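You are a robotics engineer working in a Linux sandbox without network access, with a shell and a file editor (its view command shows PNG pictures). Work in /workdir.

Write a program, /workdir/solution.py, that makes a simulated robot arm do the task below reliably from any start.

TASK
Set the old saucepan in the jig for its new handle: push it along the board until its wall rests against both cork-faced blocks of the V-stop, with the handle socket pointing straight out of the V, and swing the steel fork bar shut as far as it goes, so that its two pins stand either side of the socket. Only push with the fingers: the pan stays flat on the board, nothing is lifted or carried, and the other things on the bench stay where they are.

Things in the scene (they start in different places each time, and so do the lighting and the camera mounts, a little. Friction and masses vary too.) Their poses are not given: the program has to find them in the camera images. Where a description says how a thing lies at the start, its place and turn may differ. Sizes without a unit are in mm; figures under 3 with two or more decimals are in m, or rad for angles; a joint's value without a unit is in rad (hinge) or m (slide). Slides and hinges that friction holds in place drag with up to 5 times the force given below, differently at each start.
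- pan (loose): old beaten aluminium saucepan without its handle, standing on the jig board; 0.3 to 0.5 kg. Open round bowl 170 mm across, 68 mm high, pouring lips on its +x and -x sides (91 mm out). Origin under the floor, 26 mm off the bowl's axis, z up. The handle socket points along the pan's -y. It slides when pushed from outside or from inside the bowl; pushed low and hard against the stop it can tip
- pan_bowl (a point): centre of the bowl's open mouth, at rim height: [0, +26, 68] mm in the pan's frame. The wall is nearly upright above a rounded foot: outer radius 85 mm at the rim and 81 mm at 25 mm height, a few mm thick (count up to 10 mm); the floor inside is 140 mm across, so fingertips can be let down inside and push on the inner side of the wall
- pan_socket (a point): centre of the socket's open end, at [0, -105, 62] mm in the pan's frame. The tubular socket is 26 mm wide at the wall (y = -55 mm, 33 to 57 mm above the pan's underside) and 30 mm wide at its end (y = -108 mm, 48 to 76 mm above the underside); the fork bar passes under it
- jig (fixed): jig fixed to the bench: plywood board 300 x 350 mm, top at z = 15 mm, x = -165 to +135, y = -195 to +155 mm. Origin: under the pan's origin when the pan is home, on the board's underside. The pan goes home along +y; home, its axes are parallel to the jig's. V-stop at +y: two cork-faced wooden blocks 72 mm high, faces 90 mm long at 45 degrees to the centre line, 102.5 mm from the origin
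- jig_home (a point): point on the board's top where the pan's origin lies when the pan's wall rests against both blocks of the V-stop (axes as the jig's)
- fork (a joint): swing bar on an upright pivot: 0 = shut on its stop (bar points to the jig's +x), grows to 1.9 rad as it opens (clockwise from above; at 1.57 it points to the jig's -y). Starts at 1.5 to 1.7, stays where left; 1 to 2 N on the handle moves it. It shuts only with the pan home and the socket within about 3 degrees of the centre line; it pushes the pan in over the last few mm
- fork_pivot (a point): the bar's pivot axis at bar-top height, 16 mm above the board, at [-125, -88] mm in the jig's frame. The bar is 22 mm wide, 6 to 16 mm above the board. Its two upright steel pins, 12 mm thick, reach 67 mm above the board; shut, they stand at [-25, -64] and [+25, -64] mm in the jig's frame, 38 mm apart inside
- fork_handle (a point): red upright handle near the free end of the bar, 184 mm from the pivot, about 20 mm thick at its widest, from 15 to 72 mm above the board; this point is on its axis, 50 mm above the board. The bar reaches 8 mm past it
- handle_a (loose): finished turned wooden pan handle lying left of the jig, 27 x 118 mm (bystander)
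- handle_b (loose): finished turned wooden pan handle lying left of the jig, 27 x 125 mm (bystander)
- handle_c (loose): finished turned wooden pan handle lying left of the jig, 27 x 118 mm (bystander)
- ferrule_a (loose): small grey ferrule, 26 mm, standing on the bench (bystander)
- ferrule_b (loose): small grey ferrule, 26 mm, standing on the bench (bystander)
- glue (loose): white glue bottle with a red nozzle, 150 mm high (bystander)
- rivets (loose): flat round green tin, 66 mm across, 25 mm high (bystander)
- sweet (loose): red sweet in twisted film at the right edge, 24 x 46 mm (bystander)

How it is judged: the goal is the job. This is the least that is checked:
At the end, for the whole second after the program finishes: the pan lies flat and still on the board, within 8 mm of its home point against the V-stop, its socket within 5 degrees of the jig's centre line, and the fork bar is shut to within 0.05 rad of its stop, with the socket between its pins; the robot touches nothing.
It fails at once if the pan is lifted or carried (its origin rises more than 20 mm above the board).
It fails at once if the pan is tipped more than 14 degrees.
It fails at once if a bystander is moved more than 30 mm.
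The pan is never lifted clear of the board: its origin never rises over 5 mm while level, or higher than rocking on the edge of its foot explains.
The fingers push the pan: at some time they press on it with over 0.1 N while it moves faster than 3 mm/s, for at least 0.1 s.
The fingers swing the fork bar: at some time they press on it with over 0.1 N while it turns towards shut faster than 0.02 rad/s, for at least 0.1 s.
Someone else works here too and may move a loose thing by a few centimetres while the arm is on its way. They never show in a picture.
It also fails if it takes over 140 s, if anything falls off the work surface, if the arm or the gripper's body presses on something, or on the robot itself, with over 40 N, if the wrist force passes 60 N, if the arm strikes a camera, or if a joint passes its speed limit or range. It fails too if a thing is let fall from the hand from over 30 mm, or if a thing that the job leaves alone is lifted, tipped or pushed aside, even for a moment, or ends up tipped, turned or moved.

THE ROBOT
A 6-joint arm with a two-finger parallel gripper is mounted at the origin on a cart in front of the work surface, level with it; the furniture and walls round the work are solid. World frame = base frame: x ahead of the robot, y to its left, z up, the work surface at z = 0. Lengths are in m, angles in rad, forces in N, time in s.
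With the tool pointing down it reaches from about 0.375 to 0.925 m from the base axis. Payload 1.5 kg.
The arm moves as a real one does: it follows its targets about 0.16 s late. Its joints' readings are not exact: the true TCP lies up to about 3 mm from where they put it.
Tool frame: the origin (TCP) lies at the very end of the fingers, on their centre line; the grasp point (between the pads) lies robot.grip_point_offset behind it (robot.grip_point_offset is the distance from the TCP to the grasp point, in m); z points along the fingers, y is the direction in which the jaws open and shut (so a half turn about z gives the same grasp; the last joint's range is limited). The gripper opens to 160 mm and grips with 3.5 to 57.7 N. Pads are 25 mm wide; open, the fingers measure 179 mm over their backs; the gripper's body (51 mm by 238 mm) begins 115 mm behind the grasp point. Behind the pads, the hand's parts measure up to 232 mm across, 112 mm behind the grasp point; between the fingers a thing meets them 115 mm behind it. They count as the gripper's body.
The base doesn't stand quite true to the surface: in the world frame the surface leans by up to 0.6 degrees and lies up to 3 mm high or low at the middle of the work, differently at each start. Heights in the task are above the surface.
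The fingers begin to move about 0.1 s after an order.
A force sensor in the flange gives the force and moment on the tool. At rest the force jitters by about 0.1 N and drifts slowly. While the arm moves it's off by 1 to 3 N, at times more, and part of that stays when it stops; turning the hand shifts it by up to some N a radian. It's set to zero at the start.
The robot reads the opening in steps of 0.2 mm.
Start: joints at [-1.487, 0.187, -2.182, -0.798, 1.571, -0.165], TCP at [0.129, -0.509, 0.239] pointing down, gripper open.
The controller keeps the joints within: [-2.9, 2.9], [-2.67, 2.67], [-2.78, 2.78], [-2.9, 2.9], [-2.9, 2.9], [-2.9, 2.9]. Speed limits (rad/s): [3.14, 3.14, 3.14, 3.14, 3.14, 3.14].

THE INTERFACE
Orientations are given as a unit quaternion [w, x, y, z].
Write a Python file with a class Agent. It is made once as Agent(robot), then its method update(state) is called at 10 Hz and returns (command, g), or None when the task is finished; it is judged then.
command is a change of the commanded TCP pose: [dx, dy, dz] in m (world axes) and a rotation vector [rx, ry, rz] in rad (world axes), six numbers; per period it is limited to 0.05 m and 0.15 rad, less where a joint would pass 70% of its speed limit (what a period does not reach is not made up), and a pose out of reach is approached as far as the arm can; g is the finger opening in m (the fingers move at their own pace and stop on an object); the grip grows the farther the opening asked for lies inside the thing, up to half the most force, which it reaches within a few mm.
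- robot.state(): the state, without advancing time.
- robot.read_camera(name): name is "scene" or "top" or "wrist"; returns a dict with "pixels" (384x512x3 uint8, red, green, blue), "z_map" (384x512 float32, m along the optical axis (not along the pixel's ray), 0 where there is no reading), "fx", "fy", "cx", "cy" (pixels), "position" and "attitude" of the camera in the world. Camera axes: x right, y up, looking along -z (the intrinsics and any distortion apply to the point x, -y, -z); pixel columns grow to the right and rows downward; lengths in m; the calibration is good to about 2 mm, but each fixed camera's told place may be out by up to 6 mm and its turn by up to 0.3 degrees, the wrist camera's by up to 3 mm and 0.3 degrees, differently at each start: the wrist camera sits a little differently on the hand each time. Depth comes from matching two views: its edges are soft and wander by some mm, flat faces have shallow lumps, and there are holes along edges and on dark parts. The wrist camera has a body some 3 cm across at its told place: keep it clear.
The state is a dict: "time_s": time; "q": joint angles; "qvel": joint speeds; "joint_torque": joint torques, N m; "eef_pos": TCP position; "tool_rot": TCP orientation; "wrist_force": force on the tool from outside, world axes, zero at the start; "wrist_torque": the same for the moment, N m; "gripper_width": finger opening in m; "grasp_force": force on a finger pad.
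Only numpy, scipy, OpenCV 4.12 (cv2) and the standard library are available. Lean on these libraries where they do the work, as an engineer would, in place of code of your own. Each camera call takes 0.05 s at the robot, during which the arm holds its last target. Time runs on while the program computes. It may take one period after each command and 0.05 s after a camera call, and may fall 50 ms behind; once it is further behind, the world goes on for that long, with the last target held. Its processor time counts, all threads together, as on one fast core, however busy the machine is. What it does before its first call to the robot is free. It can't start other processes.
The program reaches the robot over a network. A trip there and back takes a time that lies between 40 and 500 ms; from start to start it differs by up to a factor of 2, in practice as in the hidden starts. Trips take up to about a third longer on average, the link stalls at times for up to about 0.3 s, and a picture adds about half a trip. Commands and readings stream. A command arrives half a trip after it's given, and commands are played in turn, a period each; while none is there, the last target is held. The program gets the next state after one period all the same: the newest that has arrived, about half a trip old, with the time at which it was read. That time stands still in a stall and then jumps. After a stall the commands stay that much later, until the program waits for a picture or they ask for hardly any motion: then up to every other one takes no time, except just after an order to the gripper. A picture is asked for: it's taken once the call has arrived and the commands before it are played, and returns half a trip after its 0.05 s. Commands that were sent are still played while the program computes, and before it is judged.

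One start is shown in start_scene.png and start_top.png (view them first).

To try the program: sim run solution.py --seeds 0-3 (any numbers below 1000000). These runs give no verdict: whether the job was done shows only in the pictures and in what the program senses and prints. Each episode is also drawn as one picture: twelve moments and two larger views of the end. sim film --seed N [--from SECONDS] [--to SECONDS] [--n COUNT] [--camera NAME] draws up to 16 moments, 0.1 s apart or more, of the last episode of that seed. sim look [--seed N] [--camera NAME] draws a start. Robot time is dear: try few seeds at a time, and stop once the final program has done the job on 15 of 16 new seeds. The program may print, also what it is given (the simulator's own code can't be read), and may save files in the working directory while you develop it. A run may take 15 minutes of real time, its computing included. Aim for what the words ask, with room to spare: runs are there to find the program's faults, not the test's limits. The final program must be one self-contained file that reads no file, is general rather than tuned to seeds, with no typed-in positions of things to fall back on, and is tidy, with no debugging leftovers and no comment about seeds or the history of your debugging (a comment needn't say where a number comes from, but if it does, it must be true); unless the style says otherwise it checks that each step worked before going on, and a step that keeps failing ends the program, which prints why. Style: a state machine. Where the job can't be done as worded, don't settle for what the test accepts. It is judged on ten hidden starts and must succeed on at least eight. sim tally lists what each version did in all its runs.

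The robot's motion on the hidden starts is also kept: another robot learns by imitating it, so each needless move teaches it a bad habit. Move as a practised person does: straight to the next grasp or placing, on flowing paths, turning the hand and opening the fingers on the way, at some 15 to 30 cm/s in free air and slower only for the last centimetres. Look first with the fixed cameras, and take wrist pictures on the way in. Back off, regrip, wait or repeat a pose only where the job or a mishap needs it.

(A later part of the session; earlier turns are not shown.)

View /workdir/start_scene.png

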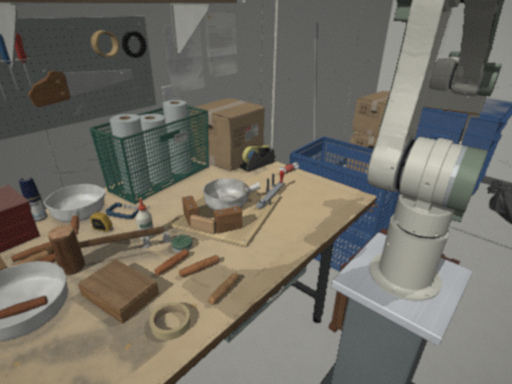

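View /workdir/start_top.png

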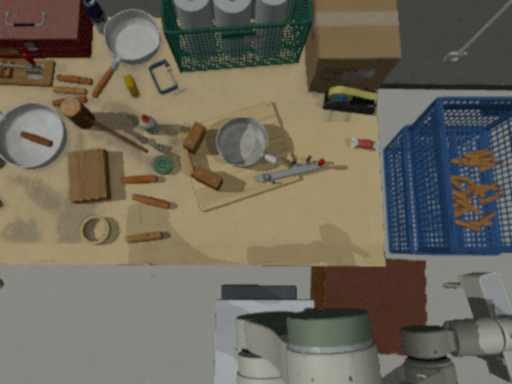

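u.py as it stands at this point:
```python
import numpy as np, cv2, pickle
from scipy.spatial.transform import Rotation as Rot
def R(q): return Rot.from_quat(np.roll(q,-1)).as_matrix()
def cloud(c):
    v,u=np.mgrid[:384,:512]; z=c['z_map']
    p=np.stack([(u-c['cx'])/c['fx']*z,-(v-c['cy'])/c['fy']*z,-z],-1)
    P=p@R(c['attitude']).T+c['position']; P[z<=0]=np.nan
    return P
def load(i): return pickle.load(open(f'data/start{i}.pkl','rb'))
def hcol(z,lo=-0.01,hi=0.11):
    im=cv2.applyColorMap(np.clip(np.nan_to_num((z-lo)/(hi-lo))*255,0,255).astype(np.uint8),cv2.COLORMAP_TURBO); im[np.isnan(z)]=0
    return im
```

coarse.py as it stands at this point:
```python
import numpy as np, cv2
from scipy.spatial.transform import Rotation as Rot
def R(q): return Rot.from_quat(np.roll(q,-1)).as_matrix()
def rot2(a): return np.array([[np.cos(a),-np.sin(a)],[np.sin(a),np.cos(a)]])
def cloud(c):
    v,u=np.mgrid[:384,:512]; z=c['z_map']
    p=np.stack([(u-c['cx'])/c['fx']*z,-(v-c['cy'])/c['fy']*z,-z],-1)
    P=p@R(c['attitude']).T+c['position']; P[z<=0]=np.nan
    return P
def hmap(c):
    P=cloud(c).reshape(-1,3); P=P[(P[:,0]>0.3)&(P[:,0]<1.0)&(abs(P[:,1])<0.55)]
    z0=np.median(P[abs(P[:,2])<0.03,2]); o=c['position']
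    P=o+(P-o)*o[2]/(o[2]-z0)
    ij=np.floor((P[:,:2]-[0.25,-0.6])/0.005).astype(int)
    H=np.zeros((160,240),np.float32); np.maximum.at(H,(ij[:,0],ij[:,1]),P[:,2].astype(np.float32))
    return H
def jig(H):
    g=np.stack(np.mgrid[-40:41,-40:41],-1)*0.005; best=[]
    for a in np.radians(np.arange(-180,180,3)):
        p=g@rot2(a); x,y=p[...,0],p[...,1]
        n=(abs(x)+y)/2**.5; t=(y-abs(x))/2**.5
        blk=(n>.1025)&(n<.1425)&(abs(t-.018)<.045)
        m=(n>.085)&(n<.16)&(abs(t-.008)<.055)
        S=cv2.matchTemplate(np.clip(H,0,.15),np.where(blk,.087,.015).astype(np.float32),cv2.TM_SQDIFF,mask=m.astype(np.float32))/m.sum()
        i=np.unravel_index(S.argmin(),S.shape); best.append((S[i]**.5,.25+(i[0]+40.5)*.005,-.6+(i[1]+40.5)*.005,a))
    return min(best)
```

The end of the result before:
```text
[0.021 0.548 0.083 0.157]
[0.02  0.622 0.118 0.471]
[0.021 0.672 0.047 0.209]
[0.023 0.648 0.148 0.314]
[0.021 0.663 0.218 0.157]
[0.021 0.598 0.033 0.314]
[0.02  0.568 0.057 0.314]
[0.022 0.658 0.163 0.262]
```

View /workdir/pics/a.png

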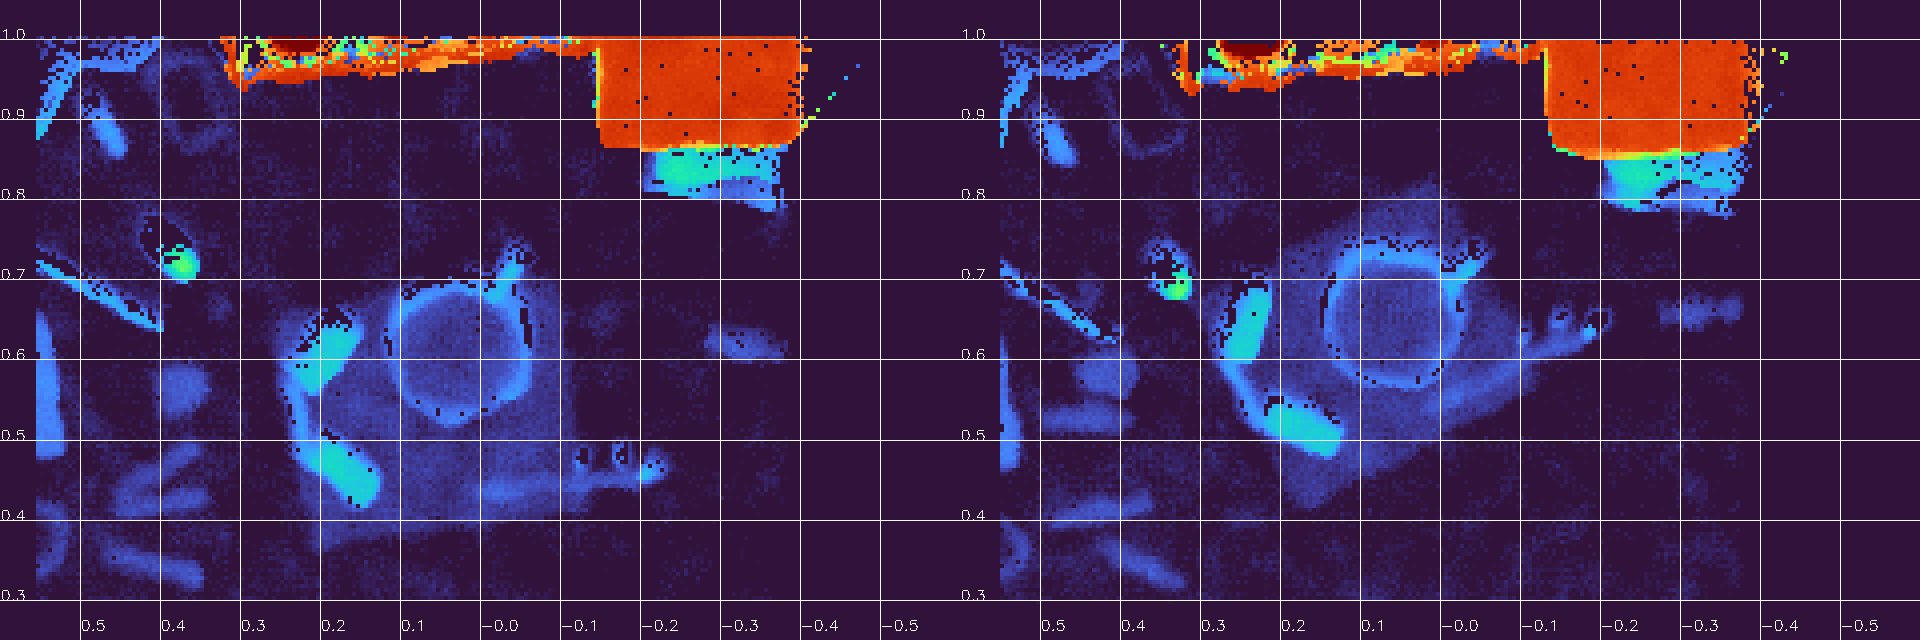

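```bash
cd /workdir; cp coarse.py survey.py; cat >> survey.py <<'E'
import pickle
def down(y): return Rot.from_euler('z',y)*Rot.from_euler('x',np.pi)
class Agent:
    def __init__(s,r): s.r=r; s.g=s.run(); s.log=[]; s.pics=[]
    def update(s,st):
        s.st=st; c=next(s.g,None); s.log.append((st,s.p.copy(),s.yaw)); return c
    def move(s,p,yaw,w,T):
        n=int(T*10); p0=s.p.copy(); y0=s.yaw
        for i in range(1,n+1):
            u=i/n; u=u*u*(3-2*u); q=p0+(p-p0)*u; y=y0+(yaw-y0)*u
            c=np.r_[q-s.p,(down(y)*s.R.inv()).as_rotvec()]; s.p=q; s.yaw=y; s.R=down(y)
            yield c,w
        s.pics.append((s.r.read_camera('wrist'),s.r.state(),s.p.copy(),s.yaw))
        for i in range(8): yield np.zeros(6),w
        s.pics.append((s.r.read_camera('wrist'),s.r.state(),s.p.copy(),s.yaw))
        st=s.r.state(); print(st['time_s'],np.round((st['eef_pos']-s.p)*1e3,1),np.round(np.degrees((Rot.from_matrix(R(st['tool_rot']))*s.R.inv()).as_rotvec()),2),np.round(st['q'],2))
    def run(s):
        s.p=s.st['eef_pos'].copy(); M=R(s.st['tool_rot']); s.R=Rot.from_matrix(M); s.yaw=np.arctan2(M[1,0],M[0,0])
        top=s.r.read_camera('top'); _,x,y,a=jig(hmap(top))
        W=lambda u,v,z: np.r_[[x,y]+rot2(a)@[u,v],z]
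        yield from s.move(W(0,-.03,.2),a-np.pi/2,.16,3)
        yield from s.move(W(0,-.03,.2),a,.16,1.8)
        yield from s.move(W(0,-.03,.2),a+np.pi/2,.11,1.8)
        yield from s.move(W(0.0,.04,.115),a+np.pi/2,.11,1)
        yield from s.move(W(0.03,-.1,.115),a+np.pi/2,.0,1.2)
        pickle.dump((s.log,s.pics,(x,y,a),top,s.r.read_camera('top'),s.r.read_camera('scene')),open(f'data/survey{int(x*1000)}.pkl','wb'))
E
sim run survey.py --seeds 1-2; ls data pics
```

```text
seed 1: ran (23.78 s, 0.25 s of it while the program computed)
  peaks (forces smoothed over 0.04 s; joint_speed as a share of its limit): {'wrist_N': 1.19, 'joint_speed': 0.41}
  printed:
    5.9917 [ 0.5 -5.8  4.8] [-0.77 -0.24  0.  ] [ 0.    0.47 -1.88 -0.78  1.56  1.1 ]
    10.0 [ 0.5 -5.8  4.8] [ 0.24 -0.77  0.  ] [-0.    0.47 -1.89 -0.8   1.58 -0.48]
    14.15 [ 0.5 -5.9  4.8] [0.77 0.24 0.  ] [-0.01  0.47 -1.87 -0.77  1.58 -2.05]
    17.3583 [ 0.6 -5.8  4.8] [0.77 0.24 0.  ] [ 0.09  0.61 -2.   -1.04  1.58 -1.95]
    20.825 [ 0.5 -5.8  4.8] [0.77 0.24 0.01] [-0.08  0.72 -1.75 -0.89  1.58 -2.12]
seed 2: ran (21.69 s, 0.22 s of it while the program computed)
  peaks (forces smoothed over 0.04 s; joint_speed as a share of its limit): {'wrist_N': 1.02, 'joint_speed': 0.41}
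  printed:
    5.4917 [ 0.5 -5.9  4.8] [-0.82 -0.03 -0.  ] [-0.1   0.54 -1.75 -0.72  1.56  1.26]
    9.2667 [ 0.5 -5.9  4.8] [ 0.03 -0.81 -0.  ] [-0.11  0.54 -1.77 -0.75  1.57 -0.32]
    13.0 [ 0.5 -5.9  4.8] [ 0.81  0.03 -0.01] [-0.12  0.54 -1.75 -0.72  1.58 -1.9 ]
    15.9083 [ 0.5 -5.8  4.8] [ 0.81  0.03 -0.  ] [-0.01  0.68 -1.85 -0.95  1.58 -1.79]
    18.9667 [ 0.5 -5.9  4.8] [ 0.81  0.03 -0.  ] [-0.19  0.76 -1.65 -0.83  1.58 -1.97]
seed 1 drawn, picture: /workdir/pics/film_10_1.png
seed 2 drawn, picture: /workdir/pics/film_10_2.png
2 run
data:
start0.pkl
start1.pkl
start2.pkl
start3.pkl
start4.pkl
start5.pkl
start6.pkl
start7.pkl
survey622.pkl
survey672.pkl

pics:
a.png
b.png
film_10_1.png
film_10_2.png
```

```bash
cd /workdir; cat > v3.py <<'E'
from u import *
log,pics,j,top,top2,sc=pickle.load(open('data/survey622.pkl','rb'))
for st,p,y in log[:44]: print(round(st['time_s'],3),np.round(st['eef_pos']*1e3,1),np.round(p*1e3+[.5,-5.8,4.8],1),np.round(st['wrist_force'],2),np.round(st['tool_rot'],4))
for c,st,p,y in pics: print(st['time_s'],np.round(c['position'],4),np.round(R(st['tool_rot']).T@(c['position']-st['eef_pos']),4), np.round(st['wrist_force'],2))
rows=[np.hstack([c['pixels'][...,::-1],hcol(cloud(c)[...,2])]) for c,*_ in pics[1::2]]+[np.hstack([top2['pixels'][...,::-1],sc['pixels'][...,::-1]])]
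cv2.imwrite('pics/a.png',np.vstack([np.hstack(rows[i:i+2]) for i in range(0,6,2)]))
E
python3 v3.py
```

View /workdir/pics/a.png

```text
0.0 [ 128.7 -503.   233.7] [ 130.9 -506.9  238.4] [0. 0. 0.] [-0.0052  0.7893 -0.6139 -0.0048]
0.808 [ 128.7 -503.   233.8] [ 135.7 -501.2  238.1] [-0.04  0.3  -0.01] [-0.0051  0.7893 -0.6139 -0.0047]
0.858 [ 128.7 -503.   233.8] [ 143.4 -492.2  237.6] [-0.22  0.28 -0.14] [-0.0051  0.7893 -0.6139 -0.0047]
0.992 [ 128.7 -503.   233.8] [ 153.9 -480.   236.9] [-0.14  0.27 -0.52] [-0.0051  0.7893 -0.6139 -0.0047]
1.075 [ 128.7 -503.   233.8] [ 166.8 -464.8  236. ] [-0.01  0.53 -0.02] [-0.0051  0.7893 -0.6139 -0.0047]
1.225 [ 128.7 -503.1  233.8] [ 182.  -447.1  235. ] [-0.36  0.31 -0.53] [-0.005   0.7893 -0.6139 -0.0046]
1.275 [ 128.8 -503.9  234.5] [ 199.2 -426.9  233.9] [ 0.04  0.5  -0.17] [-0.0032  0.7892 -0.6141 -0.003 ]
1.333 [ 129.5 -504.6  235.8] [ 218.2 -404.7  232.6] [ 0.07 -0.57  1.23] [ 3.000e-04  7.891e-01 -6.142e-01  0.000e+00]
1.508 [ 136.8 -497.8  236.6] [ 238.8 -380.6  231.2] [-0.72 -0.1   0.26] [ 0.0035  0.7901 -0.613   0.0031]
1.6 [ 144.2 -490.6  237. ] [ 260.8 -354.9  229.8] [-0.99  0.81 -0.84] [ 0.0044  0.7911 -0.6117  0.0042]
1.725 [ 154.8 -478.3  236.6] [ 283.9 -327.9  228.2] [-1.87 -0.79 -0.09] [ 0.005   0.7926 -0.6097  0.0042]
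1.758 [ 158.4 -474.6  236.6] [ 307.8 -299.8  226.6] [-1.63 -0.81  0.1 ] [ 0.0051  0.7931 -0.6091  0.0046]
1.925 [ 181.7 -447.9  235.2] [ 332.5 -270.9  225. ] [0.94 0.26 0.65] [ 0.005   0.7961 -0.6051  0.0048]
2.025 [ 198.7 -428.2  234.2] [ 357.6 -241.6  223.3] [-0.07 -0.   -0.38] [ 0.0051  0.7984 -0.6021  0.005 ]
2.1 [ 212.6 -412.   233.5] [ 382.9 -211.9  221.7] [-0.19  0.47 -0.03] [ 0.0052  0.8002 -0.5997  0.0051]
2.2 [ 232.7 -388.7  232.3] [ 408.3 -182.3  220. ] [ 1.14  1.12 -1.47] [ 0.0052  0.8029 -0.5961  0.0053]
2.325 [ 259.8 -357.2  230.6] [ 433.4 -152.9  218.3] [0.78 0.41 0.65] [ 0.0052  0.8064 -0.5913  0.0056]
2.417 [ 280.7 -332.8  229.3] [ 458.  -124.   216.7] [ 0.28 -1.2   1.39] [ 0.0052  0.8091 -0.5876  0.0057]
2.525 [ 306.5 -302.7  227.7] [482.  -96.  215.1] [-0.36  1.9   1.46] [ 0.0051  0.8125 -0.5829  0.0059]
2.592 [ 322.7 -283.7  226.7] [505.1 -69.  213.5] [ 0.33  2.18 -0.35] [ 0.0051  0.8146 -0.58    0.006 ]
2.7 [ 349.6 -252.3  225.4] [527.  -43.3 212.1] [ 0.29 -0.8   1.66] [ 0.0051  0.8181 -0.575   0.0067]
2.792 [ 371.9 -224.6  223.1] [547.6 -19.2 210.7] [-0.07  0.97  1.56] [ 0.0047  0.8211 -0.5707  0.0056]
2.867 [ 390.9 -202.6  222. ] [566.6   3.1 209.4] [ 0.79  1.95 -0.  ] [ 0.0047  0.8235 -0.5672  0.0058]
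3.025 [ 430.4 -156.1  219.3] [583.9  23.2 208.3] [ 1.09 -0.15  0.08] [ 0.0045  0.8286 -0.5598  0.0055]
3.117 [ 453.2 -129.8  218. ] [599.   41.  207.3] [2.01 0.41 0.57] [ 0.0043  0.8314 -0.5556  0.006 ]
3.192 [ 471.4 -108.7  216.9] [612.   56.1 206.4] [ 1.79  0.53 -1.46] [ 0.0042  0.8337 -0.5522  0.0062]
3.283 [492.7 -83.4 215.2] [622.4  68.3 205.7] [ 1.57  1.84 -0.84] [ 0.0042  0.8363 -0.5482  0.0058]
3.417 [522.2 -48.3 212.9] [630.2  77.4 205.2] [2.5  1.79 1.05] [ 0.0042  0.8399 -0.5427  0.0054]
3.525 [544.5 -21.8 211.1] [635.   83.  204.9] [-1.14  1.54 -0.66] [ 0.0043  0.8426 -0.5385  0.0052]
3.625 [563.4   0.7 209.5] [636.6  85.  204.8] [ 1.56  0.99 -1.93] [ 0.0043  0.8449 -0.535   0.005 ]
3.717 [578.7  19.  208.2] [636.6  85.  204.8] [ 1.09  1.42 -0.01] [ 0.0044  0.8467 -0.532   0.0048]
4.542 [636.2  84.5 204.8] [636.6  85.  204.8] [ 0.48  1.05 -0.57] [ 0.0047  0.8525 -0.5227  0.0052]
4.642 [636.4  84.5 204.9] [636.6  85.  204.8] [ 0.6   0.92 -0.03] [ 0.0046  0.8525 -0.5227  0.0054]
4.75 [636.5  84.6 204.8] [636.6  85.  204.8] [ 0.72  1.46 -0.06] [ 0.0047  0.8525 -0.5227  0.0053]
4.85 [636.6  84.8 204.8] [636.6  85.  204.8] [0.99 1.3  0.07] [ 0.0047  0.8526 -0.5226  0.0053]
4.933 [636.6  84.8 204.8] [636.6  85.  204.8] [0.57 1.19 0.19] [ 0.0047  0.8526 -0.5225  0.0053]
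5.042 [636.6  84.9 204.8] [636.6  85.  204.8] [0.63 1.15 0.42] [ 0.0047  0.8526 -0.5225  0.0053]
5.117 [636.6  84.9 204.8] [636.6  85.  204.8] [0.93 1.09 0.39] [ 0.0047  0.8526 -0.5225  0.0053]
5.208 [636.6  84.9 204.8] [636.6  85.  204.8] [0.87 0.98 0.37] [ 0.0046  0.8526 -0.5225  0.0053]
6.092 [636.7  84.9 204.8] [636.6  85.  204.8] [0.66 1.24 0.2 ] [ 0.0046  0.8526 -0.5225  0.0053]
6.192 [636.7  84.9 204.8] [636.6  85.  204.8] [0.78 1.05 0.21] [ 0.0046  0.8526 -0.5225  0.0053]
6.308 [636.7  84.9 204.8] [636.6  85.  204.8] [0.83 1.02 0.66] [ 0.0046  0.8526 -0.5225  0.0053]
6.417 [636.7  84.9 204.8] [636.6  85.  204.8] [0.67 1.02 0.34] [ 0.0046  0.8526 -0.5225  0.0053]
6.517 [636.7  84.9 204.8] [636.6  85.  204.8] [0.41 1.02 0.44] [ 0.0046  0.8526 -0.5224  0.0053]
4.45 [0.6549 0.0163 0.4042] [ 0.0721  0.0146 -0.1986] [ 0.24  0.93 -0.42]
5.9917 [0.6605 0.0209 0.4052] [ 0.0707  0.0083 -0.1994] [0.31 1.17 0.28]
8.5333 [0.702  0.1075 0.4046] [ 0.0708  0.0106 -0.1991] [-0.13  8.96  0.25]
10.0 [0.7007 0.1088 0.4052] [ 0.0707  0.0083 -0.1994] [-0.05  9.16  0.24]
12.6 [0.6151 0.1499 0.4057] [ 0.0705  0.0109 -0.1996] [-7.53  8.59  0.86]
14.15 [0.6129 0.1488 0.4052] [ 0.0705  0.0083 -0.1994] [-7.34  8.58  0.47]
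15.85 [0.5832 0.2073 0.3253] [ 0.0665  0.0081 -0.2039] [-7.69  8.36  0.24]
17.3583 [0.581  0.2114 0.3202] [ 0.0707  0.0083 -0.1994] [-7.68  7.98  0.67]
19.2583 [0.6667 0.1057 0.3198] [ 0.0768  0.0068 -0.1991] [-7.36  7.89  0.12]
20.825 [0.6713 0.1003 0.3202] [ 0.0707  0.0083 -0.1994] [-7.6   7.96 -0.07]
```

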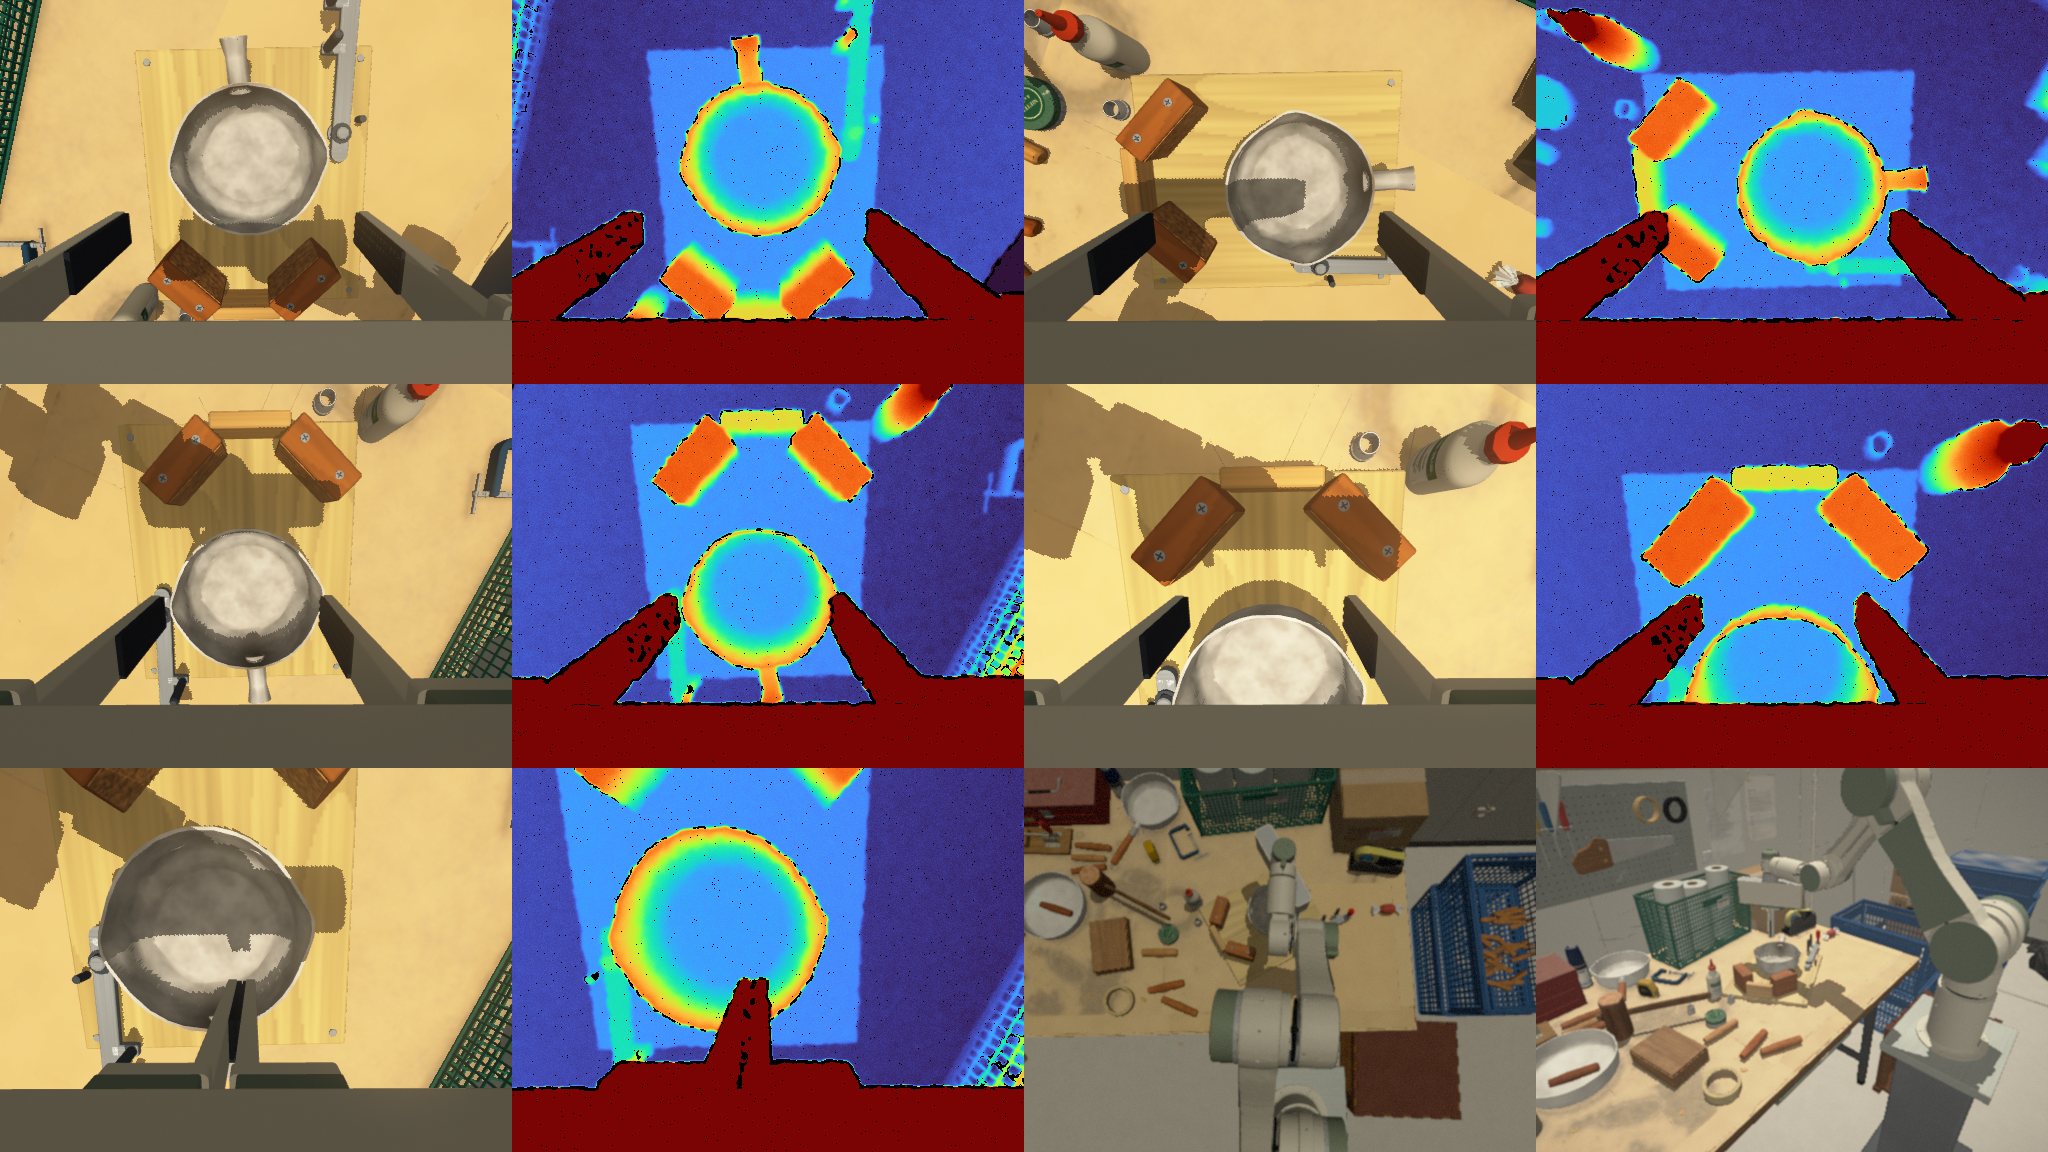

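```bash
cd /workdir; cat > v4.py <<'E'
from u import *
from coarse import rot2
from scipy.optimize import least_squares
np.set_printoptions(suppress=True,linewidth=200,precision=1)
ims=[]
for f in (622,672):
  log,pics,j,top,top2,sc=pickle.load(open(f'data/survey{f}.pkl','rb'))
  for k,(c,st,p,y) in enumerate(pics):
    P=cloud(c); q=(P[...,:2]-j[:2])@rot2(j[2]); x,y=q[...,0],q[...,1]
    m=(x>-.15)&(x<.12)&(y>-.18)&(y<.14)&(abs(P[...,2]-.015)<.008)
    A=np.dstack([x,y,x*0+1])
    for t in (.003,.002,.0012,.001):
        pl=np.linalg.lstsq(A[m],P[m][:,2],rcond=None)[0]; h=P[...,2]-A@pl; m&=abs(h)<t
    out=[]
    for s in (-1,1):
        n=(s*x+y)/2**.5; t=(y-s*x)/2**.5
        b=(n>.09)&(n<.17)&(abs(t-.018)<.06)&(h>.066)&(h<.08)
        if b.sum()>50:
            r=cv2.minAreaRect((q[b]*1e3).astype(np.float32)); out+=[np.r_[r[0],r[1],r[2],np.median(h[b])*1e3]]
    print(f,k,pl*1e3,*out)
    if k in(1,5,7):
        im=np.zeros((900,660,3),np.uint8); ok=np.isfinite(h)&(h<.1)&(abs(x+.01)<.164)&(y<.19)&(y>-.255)
        o=np.argsort(h[ok]); col=hcol(h)[ok][o]
        for a,b,cc in zip(x[ok][o],y[ok][o],col): cv2.circle(im,(int((a+.175)*2000),int((.19-b)*2000)),1,cc.tolist(),-1)
        for g in np.arange(-.25,.2,.05): cv2.line(im,(0,int((.19-g)*2000)),(660,int((.19-g)*2000)),(90,90,90)); cv2.line(im,(int((g+.175)*2000),0),(int((g+.175)*2000),900),(90,90,90))
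        ims.append(im)
  c,st,p,y=pics[5]; T=(cloud(c)-st['eef_pos'])@R(st['tool_rot'])*1e3; print('w',st['gripper_width'])
  for z in range(5,-100,-10):
    o=[]
    for s in(-1,1):
        m=(abs(T[...,2]-z)<3)&(T[...,1]*s>0)&(abs(T[...,1])<100)&(abs(T[...,0])<40)
        if m.sum()>3:o+=[np.percentile(T[m][:,0],[2,98]),np.percentile(T[m][:,1],[2,25,75,98])]
    print(z,*o)
cv2.imwrite('pics/a.png',np.vstack([np.hstack(ims[:3]),np.hstack(ims[3:])]))
log,pics,*_=pickle.load(open(f'data/survey622.pkl','rb'))
o=[]
for k in (1,9):
    c=pics[k][0]; sl=np.s_[25:310,60:390]
    o.append(np.hstack([cv2.resize(i[sl],None,fx=3,fy=3,interpolation=cv2.INTER_NEAREST) for i in (c['pixels'][...,::-1],(hcol(cloud(c)[...,2])*.5+c['pixels'][...,::-1]*.5).astype(np.uint8))]))
cv2.imwrite('pics/b.png',np.vstack(o))
E
python3 v4.py
```

View /workdir/pics/a.png

View /workdir/pics/b.png

```text
622 0 [-5.1  1.9 13.4] [-61.5  93.8 106.9  39.3  44.5  71.8] [ 70.6  99.   43.1 111.7  44.9  71.4]
622 1 [-5.6  2.  13.4] [-72.4  93.3  90.3  54.2  45.   71.7] [78.5 91.4 41.2 89.4 46.4 71.4]
622 2 [-13.4  -0.4  13.4] [-63.9  93.1  99.   80.3  73.3  71.5] [74.1 93.8 40.1 92.9 45.5 72.1]
622 3 [-13.    0.2  13.3] [-63.7  96.5 107.1  45.   45.1  71.5] [74.9 93.5 39.5 90.6 46.5 72.1]
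622 4 [-9.5 -9.1 13.5] [-73.9  87.5  89.4  41.2  44.7  72.2] [71.8 90.  40.9 89.8 46.7 72.1]
622 5 [-9.6 -9.6 13.5] [-74.1  87.2  89.5  40.5  46.5  72.2] [71.2 90.  39.2 88.5 46.2 72.1]
622 6 [-10.9 -11.   13.8] [-73.8  87.6  90.5  40.2  46.3  72.1] [72.9 89.9 40.2 90.6 45.6 72.3]
622 7 [-10.7 -10.5  13.8] [-73.7  87.4  90.8  39.9  46.1  72. ] [72.6 89.6 39.8 90.9 45.7 72.2]
622 8 [-11.8 -10.2  13.1] [-91.6  53.3  42.3  19.6   0.4  71.5] [89.2 55.5 16.8 38.7 89.8 71.6]
622 9 [-12.3 -11.1  13.1] [-91.9  49.4  28.4  13.2   1.1  70.8] [90.2 52.3 26.2 10.1  1.1 71.2]
w 0.110028
5 [-24.4   8.5] [-84.9 -68.9 -61.1 -60.1] [-28.9   9.7] [54.3 55.5 59.6 63. ]
-5 [-18.6  10.7] [-72.2 -64.5 -59.  -57.9] [-18.3  12.2] [52.1 53.5 59.2 69.8]
-15 [-13.8  11.5] [-81.8 -60.4 -57.5 -56.9] [-16.   12.5] [51.7 52.5 56.2 61.8]
-25 [-28.6  11.8] [-85.8 -60.9 -57.9 -57.1] [-13.8  11.7] [51.1 52.3 54.9 61.4]
-35 [-33.   12.4] [-80.5 -61.3 -58.4 -57.9] [-14.1  12.2] [51.  52.2 55.3 77.7]
-45 [-16.4  12.4] [-75.3 -60.9 -57.7 -57.3] [-11.3  12.6] [51.6 52.1 55.5 69.1]
-55 [-20.7  12.1] [-77.  -61.3 -58.2 -57.6] [-23.7  12.3] [51.5 52.1 56.7 68.5]
-65 [-15.8  11.7] [-75.2 -61.7 -58.  -57.4] [-18.2  12.1] [51.6 52.3 56.  64.7]
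-75 [-14.7  11.8] [-70.8 -62.3 -60.9 -60.4] [-13.2  12. ] [54.1 54.6 56.1 69.6]
-85 [-10.7  12.1] [-72.9 -61.7 -60.8 -60. ] [-10.5  12.5] [54.1 54.8 55.9 63.8]
-95 [-6.8 12.2] [-76.5 -61.7 -60.7 -59.2] [-6.1 12.4] [54.  54.6 57.3 69.5]
672 0 [ 8.1  7.2 13.8] [-70.  106.5 106.1  41.1  40.8  71.3] [68.4 98.4 40.4 89.3 43.4 70.2]
672 1 [ 8.1  6.7 13.8] [-71.1 107.3 104.3  44.3  40.5  71.5] [67.9 92.3 68.3 81.  89.5 70.4]
672 2 [ 6.6  1.7 13.6] [-74.  109.5 104.6  57.5  42.5  71.8] [66.6 98.2 40.7 91.  43.  71.1]
672 3 [ 6.7  1.5 13.6] [-73.4 102.5 101.6  51.   29.9  71.8] [67.3 98.4 40.6 90.9 43.8 71.2]
672 4 [11.4 -0.8 13.9] [-77.7 100.3  88.7  40.6  43.4  72.2] [67.4 97.3 38.3 88.9 43.3 71. ]
672 5 [11.1 -0.7 13.9] [-78.  100.2  87.9  40.9  44.3  72.2] [67.8 97.1 39.2 87.6 43.7 71.1]
672 6 [ 8.1 -6.3 13.9] [-78.1 100.7  91.   40.4  44.1  72.4] [68.1 97.1 38.8 89.3 43.1 71.7]
672 7 [ 8.1 -6.3 13.8] [-78.7 100.3  90.7  39.7  42.8  72.4] [67.9 96.8 39.7 88.6 43.3 71.7]
672 8 [12.8 -0.7 13.5] [-96.4  60.5  16.2   5.5   0.9  70.1] [84.3 58.1  9.3 20.6 89.1 69.4]
672 9 [13.2 -0.2 13.6]
w 0.110028
5 [-32.9   8.8] [-78.8 -64.2 -58.3 -57.5] [-30.6   7.7] [56.5 56.8 60.6 69.9]
-5 [-19.1  10.9] [-73.1 -59.8 -55.4 -55. ] [-30.4  10.6] [54.5 56.  63.  70.4]
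-15 [-22.3  11.7] [-69.4 -57.2 -55.  -54.5] [-21.6  10.6] [53.3 53.9 58.7 68.9]
-25 [-18.2  12. ] [-68.3 -57.9 -55.4 -54.9] [-23.7  11.6] [53.  53.7 58.7 64.6]
-35 [-15.1  11.8] [-69.1 -57.5 -55.3 -54.9] [-19.3  11. ] [53.9 54.4 59.5 65.7]
-45 [-18.   11.7] [-69.8 -58.1 -55.4 -54.8] [-13.3  11. ] [53.9 54.4 57.  66. ]
-55 [-21.9  11.9] [-75.3 -58.7 -55.2 -54.5] [-17.8  11. ] [53.8 54.4 58.6 65.9]
-65 [-15.6  11.9] [-72.2 -58.6 -55.3 -54.5] [-13.2  11.7] [53.6 54.7 56.6 63.4]
-75 [-15.7  11.5] [-76.3 -59.3 -58.4 -57.9] [-10.9  11.8] [56.6 57.  58.5 66.4]
-85 [-10.8  11.7] [-71.6 -59.5 -58.2 -57.7] [-11.6  11.6] [55.9 56.7 58.3 70.8]
-95 [-7.5 11.5] [-70.7 -59.4 -58.1 -53.4] [-7.7 11.5] [36.9 56.9 58.9 72.2]
```

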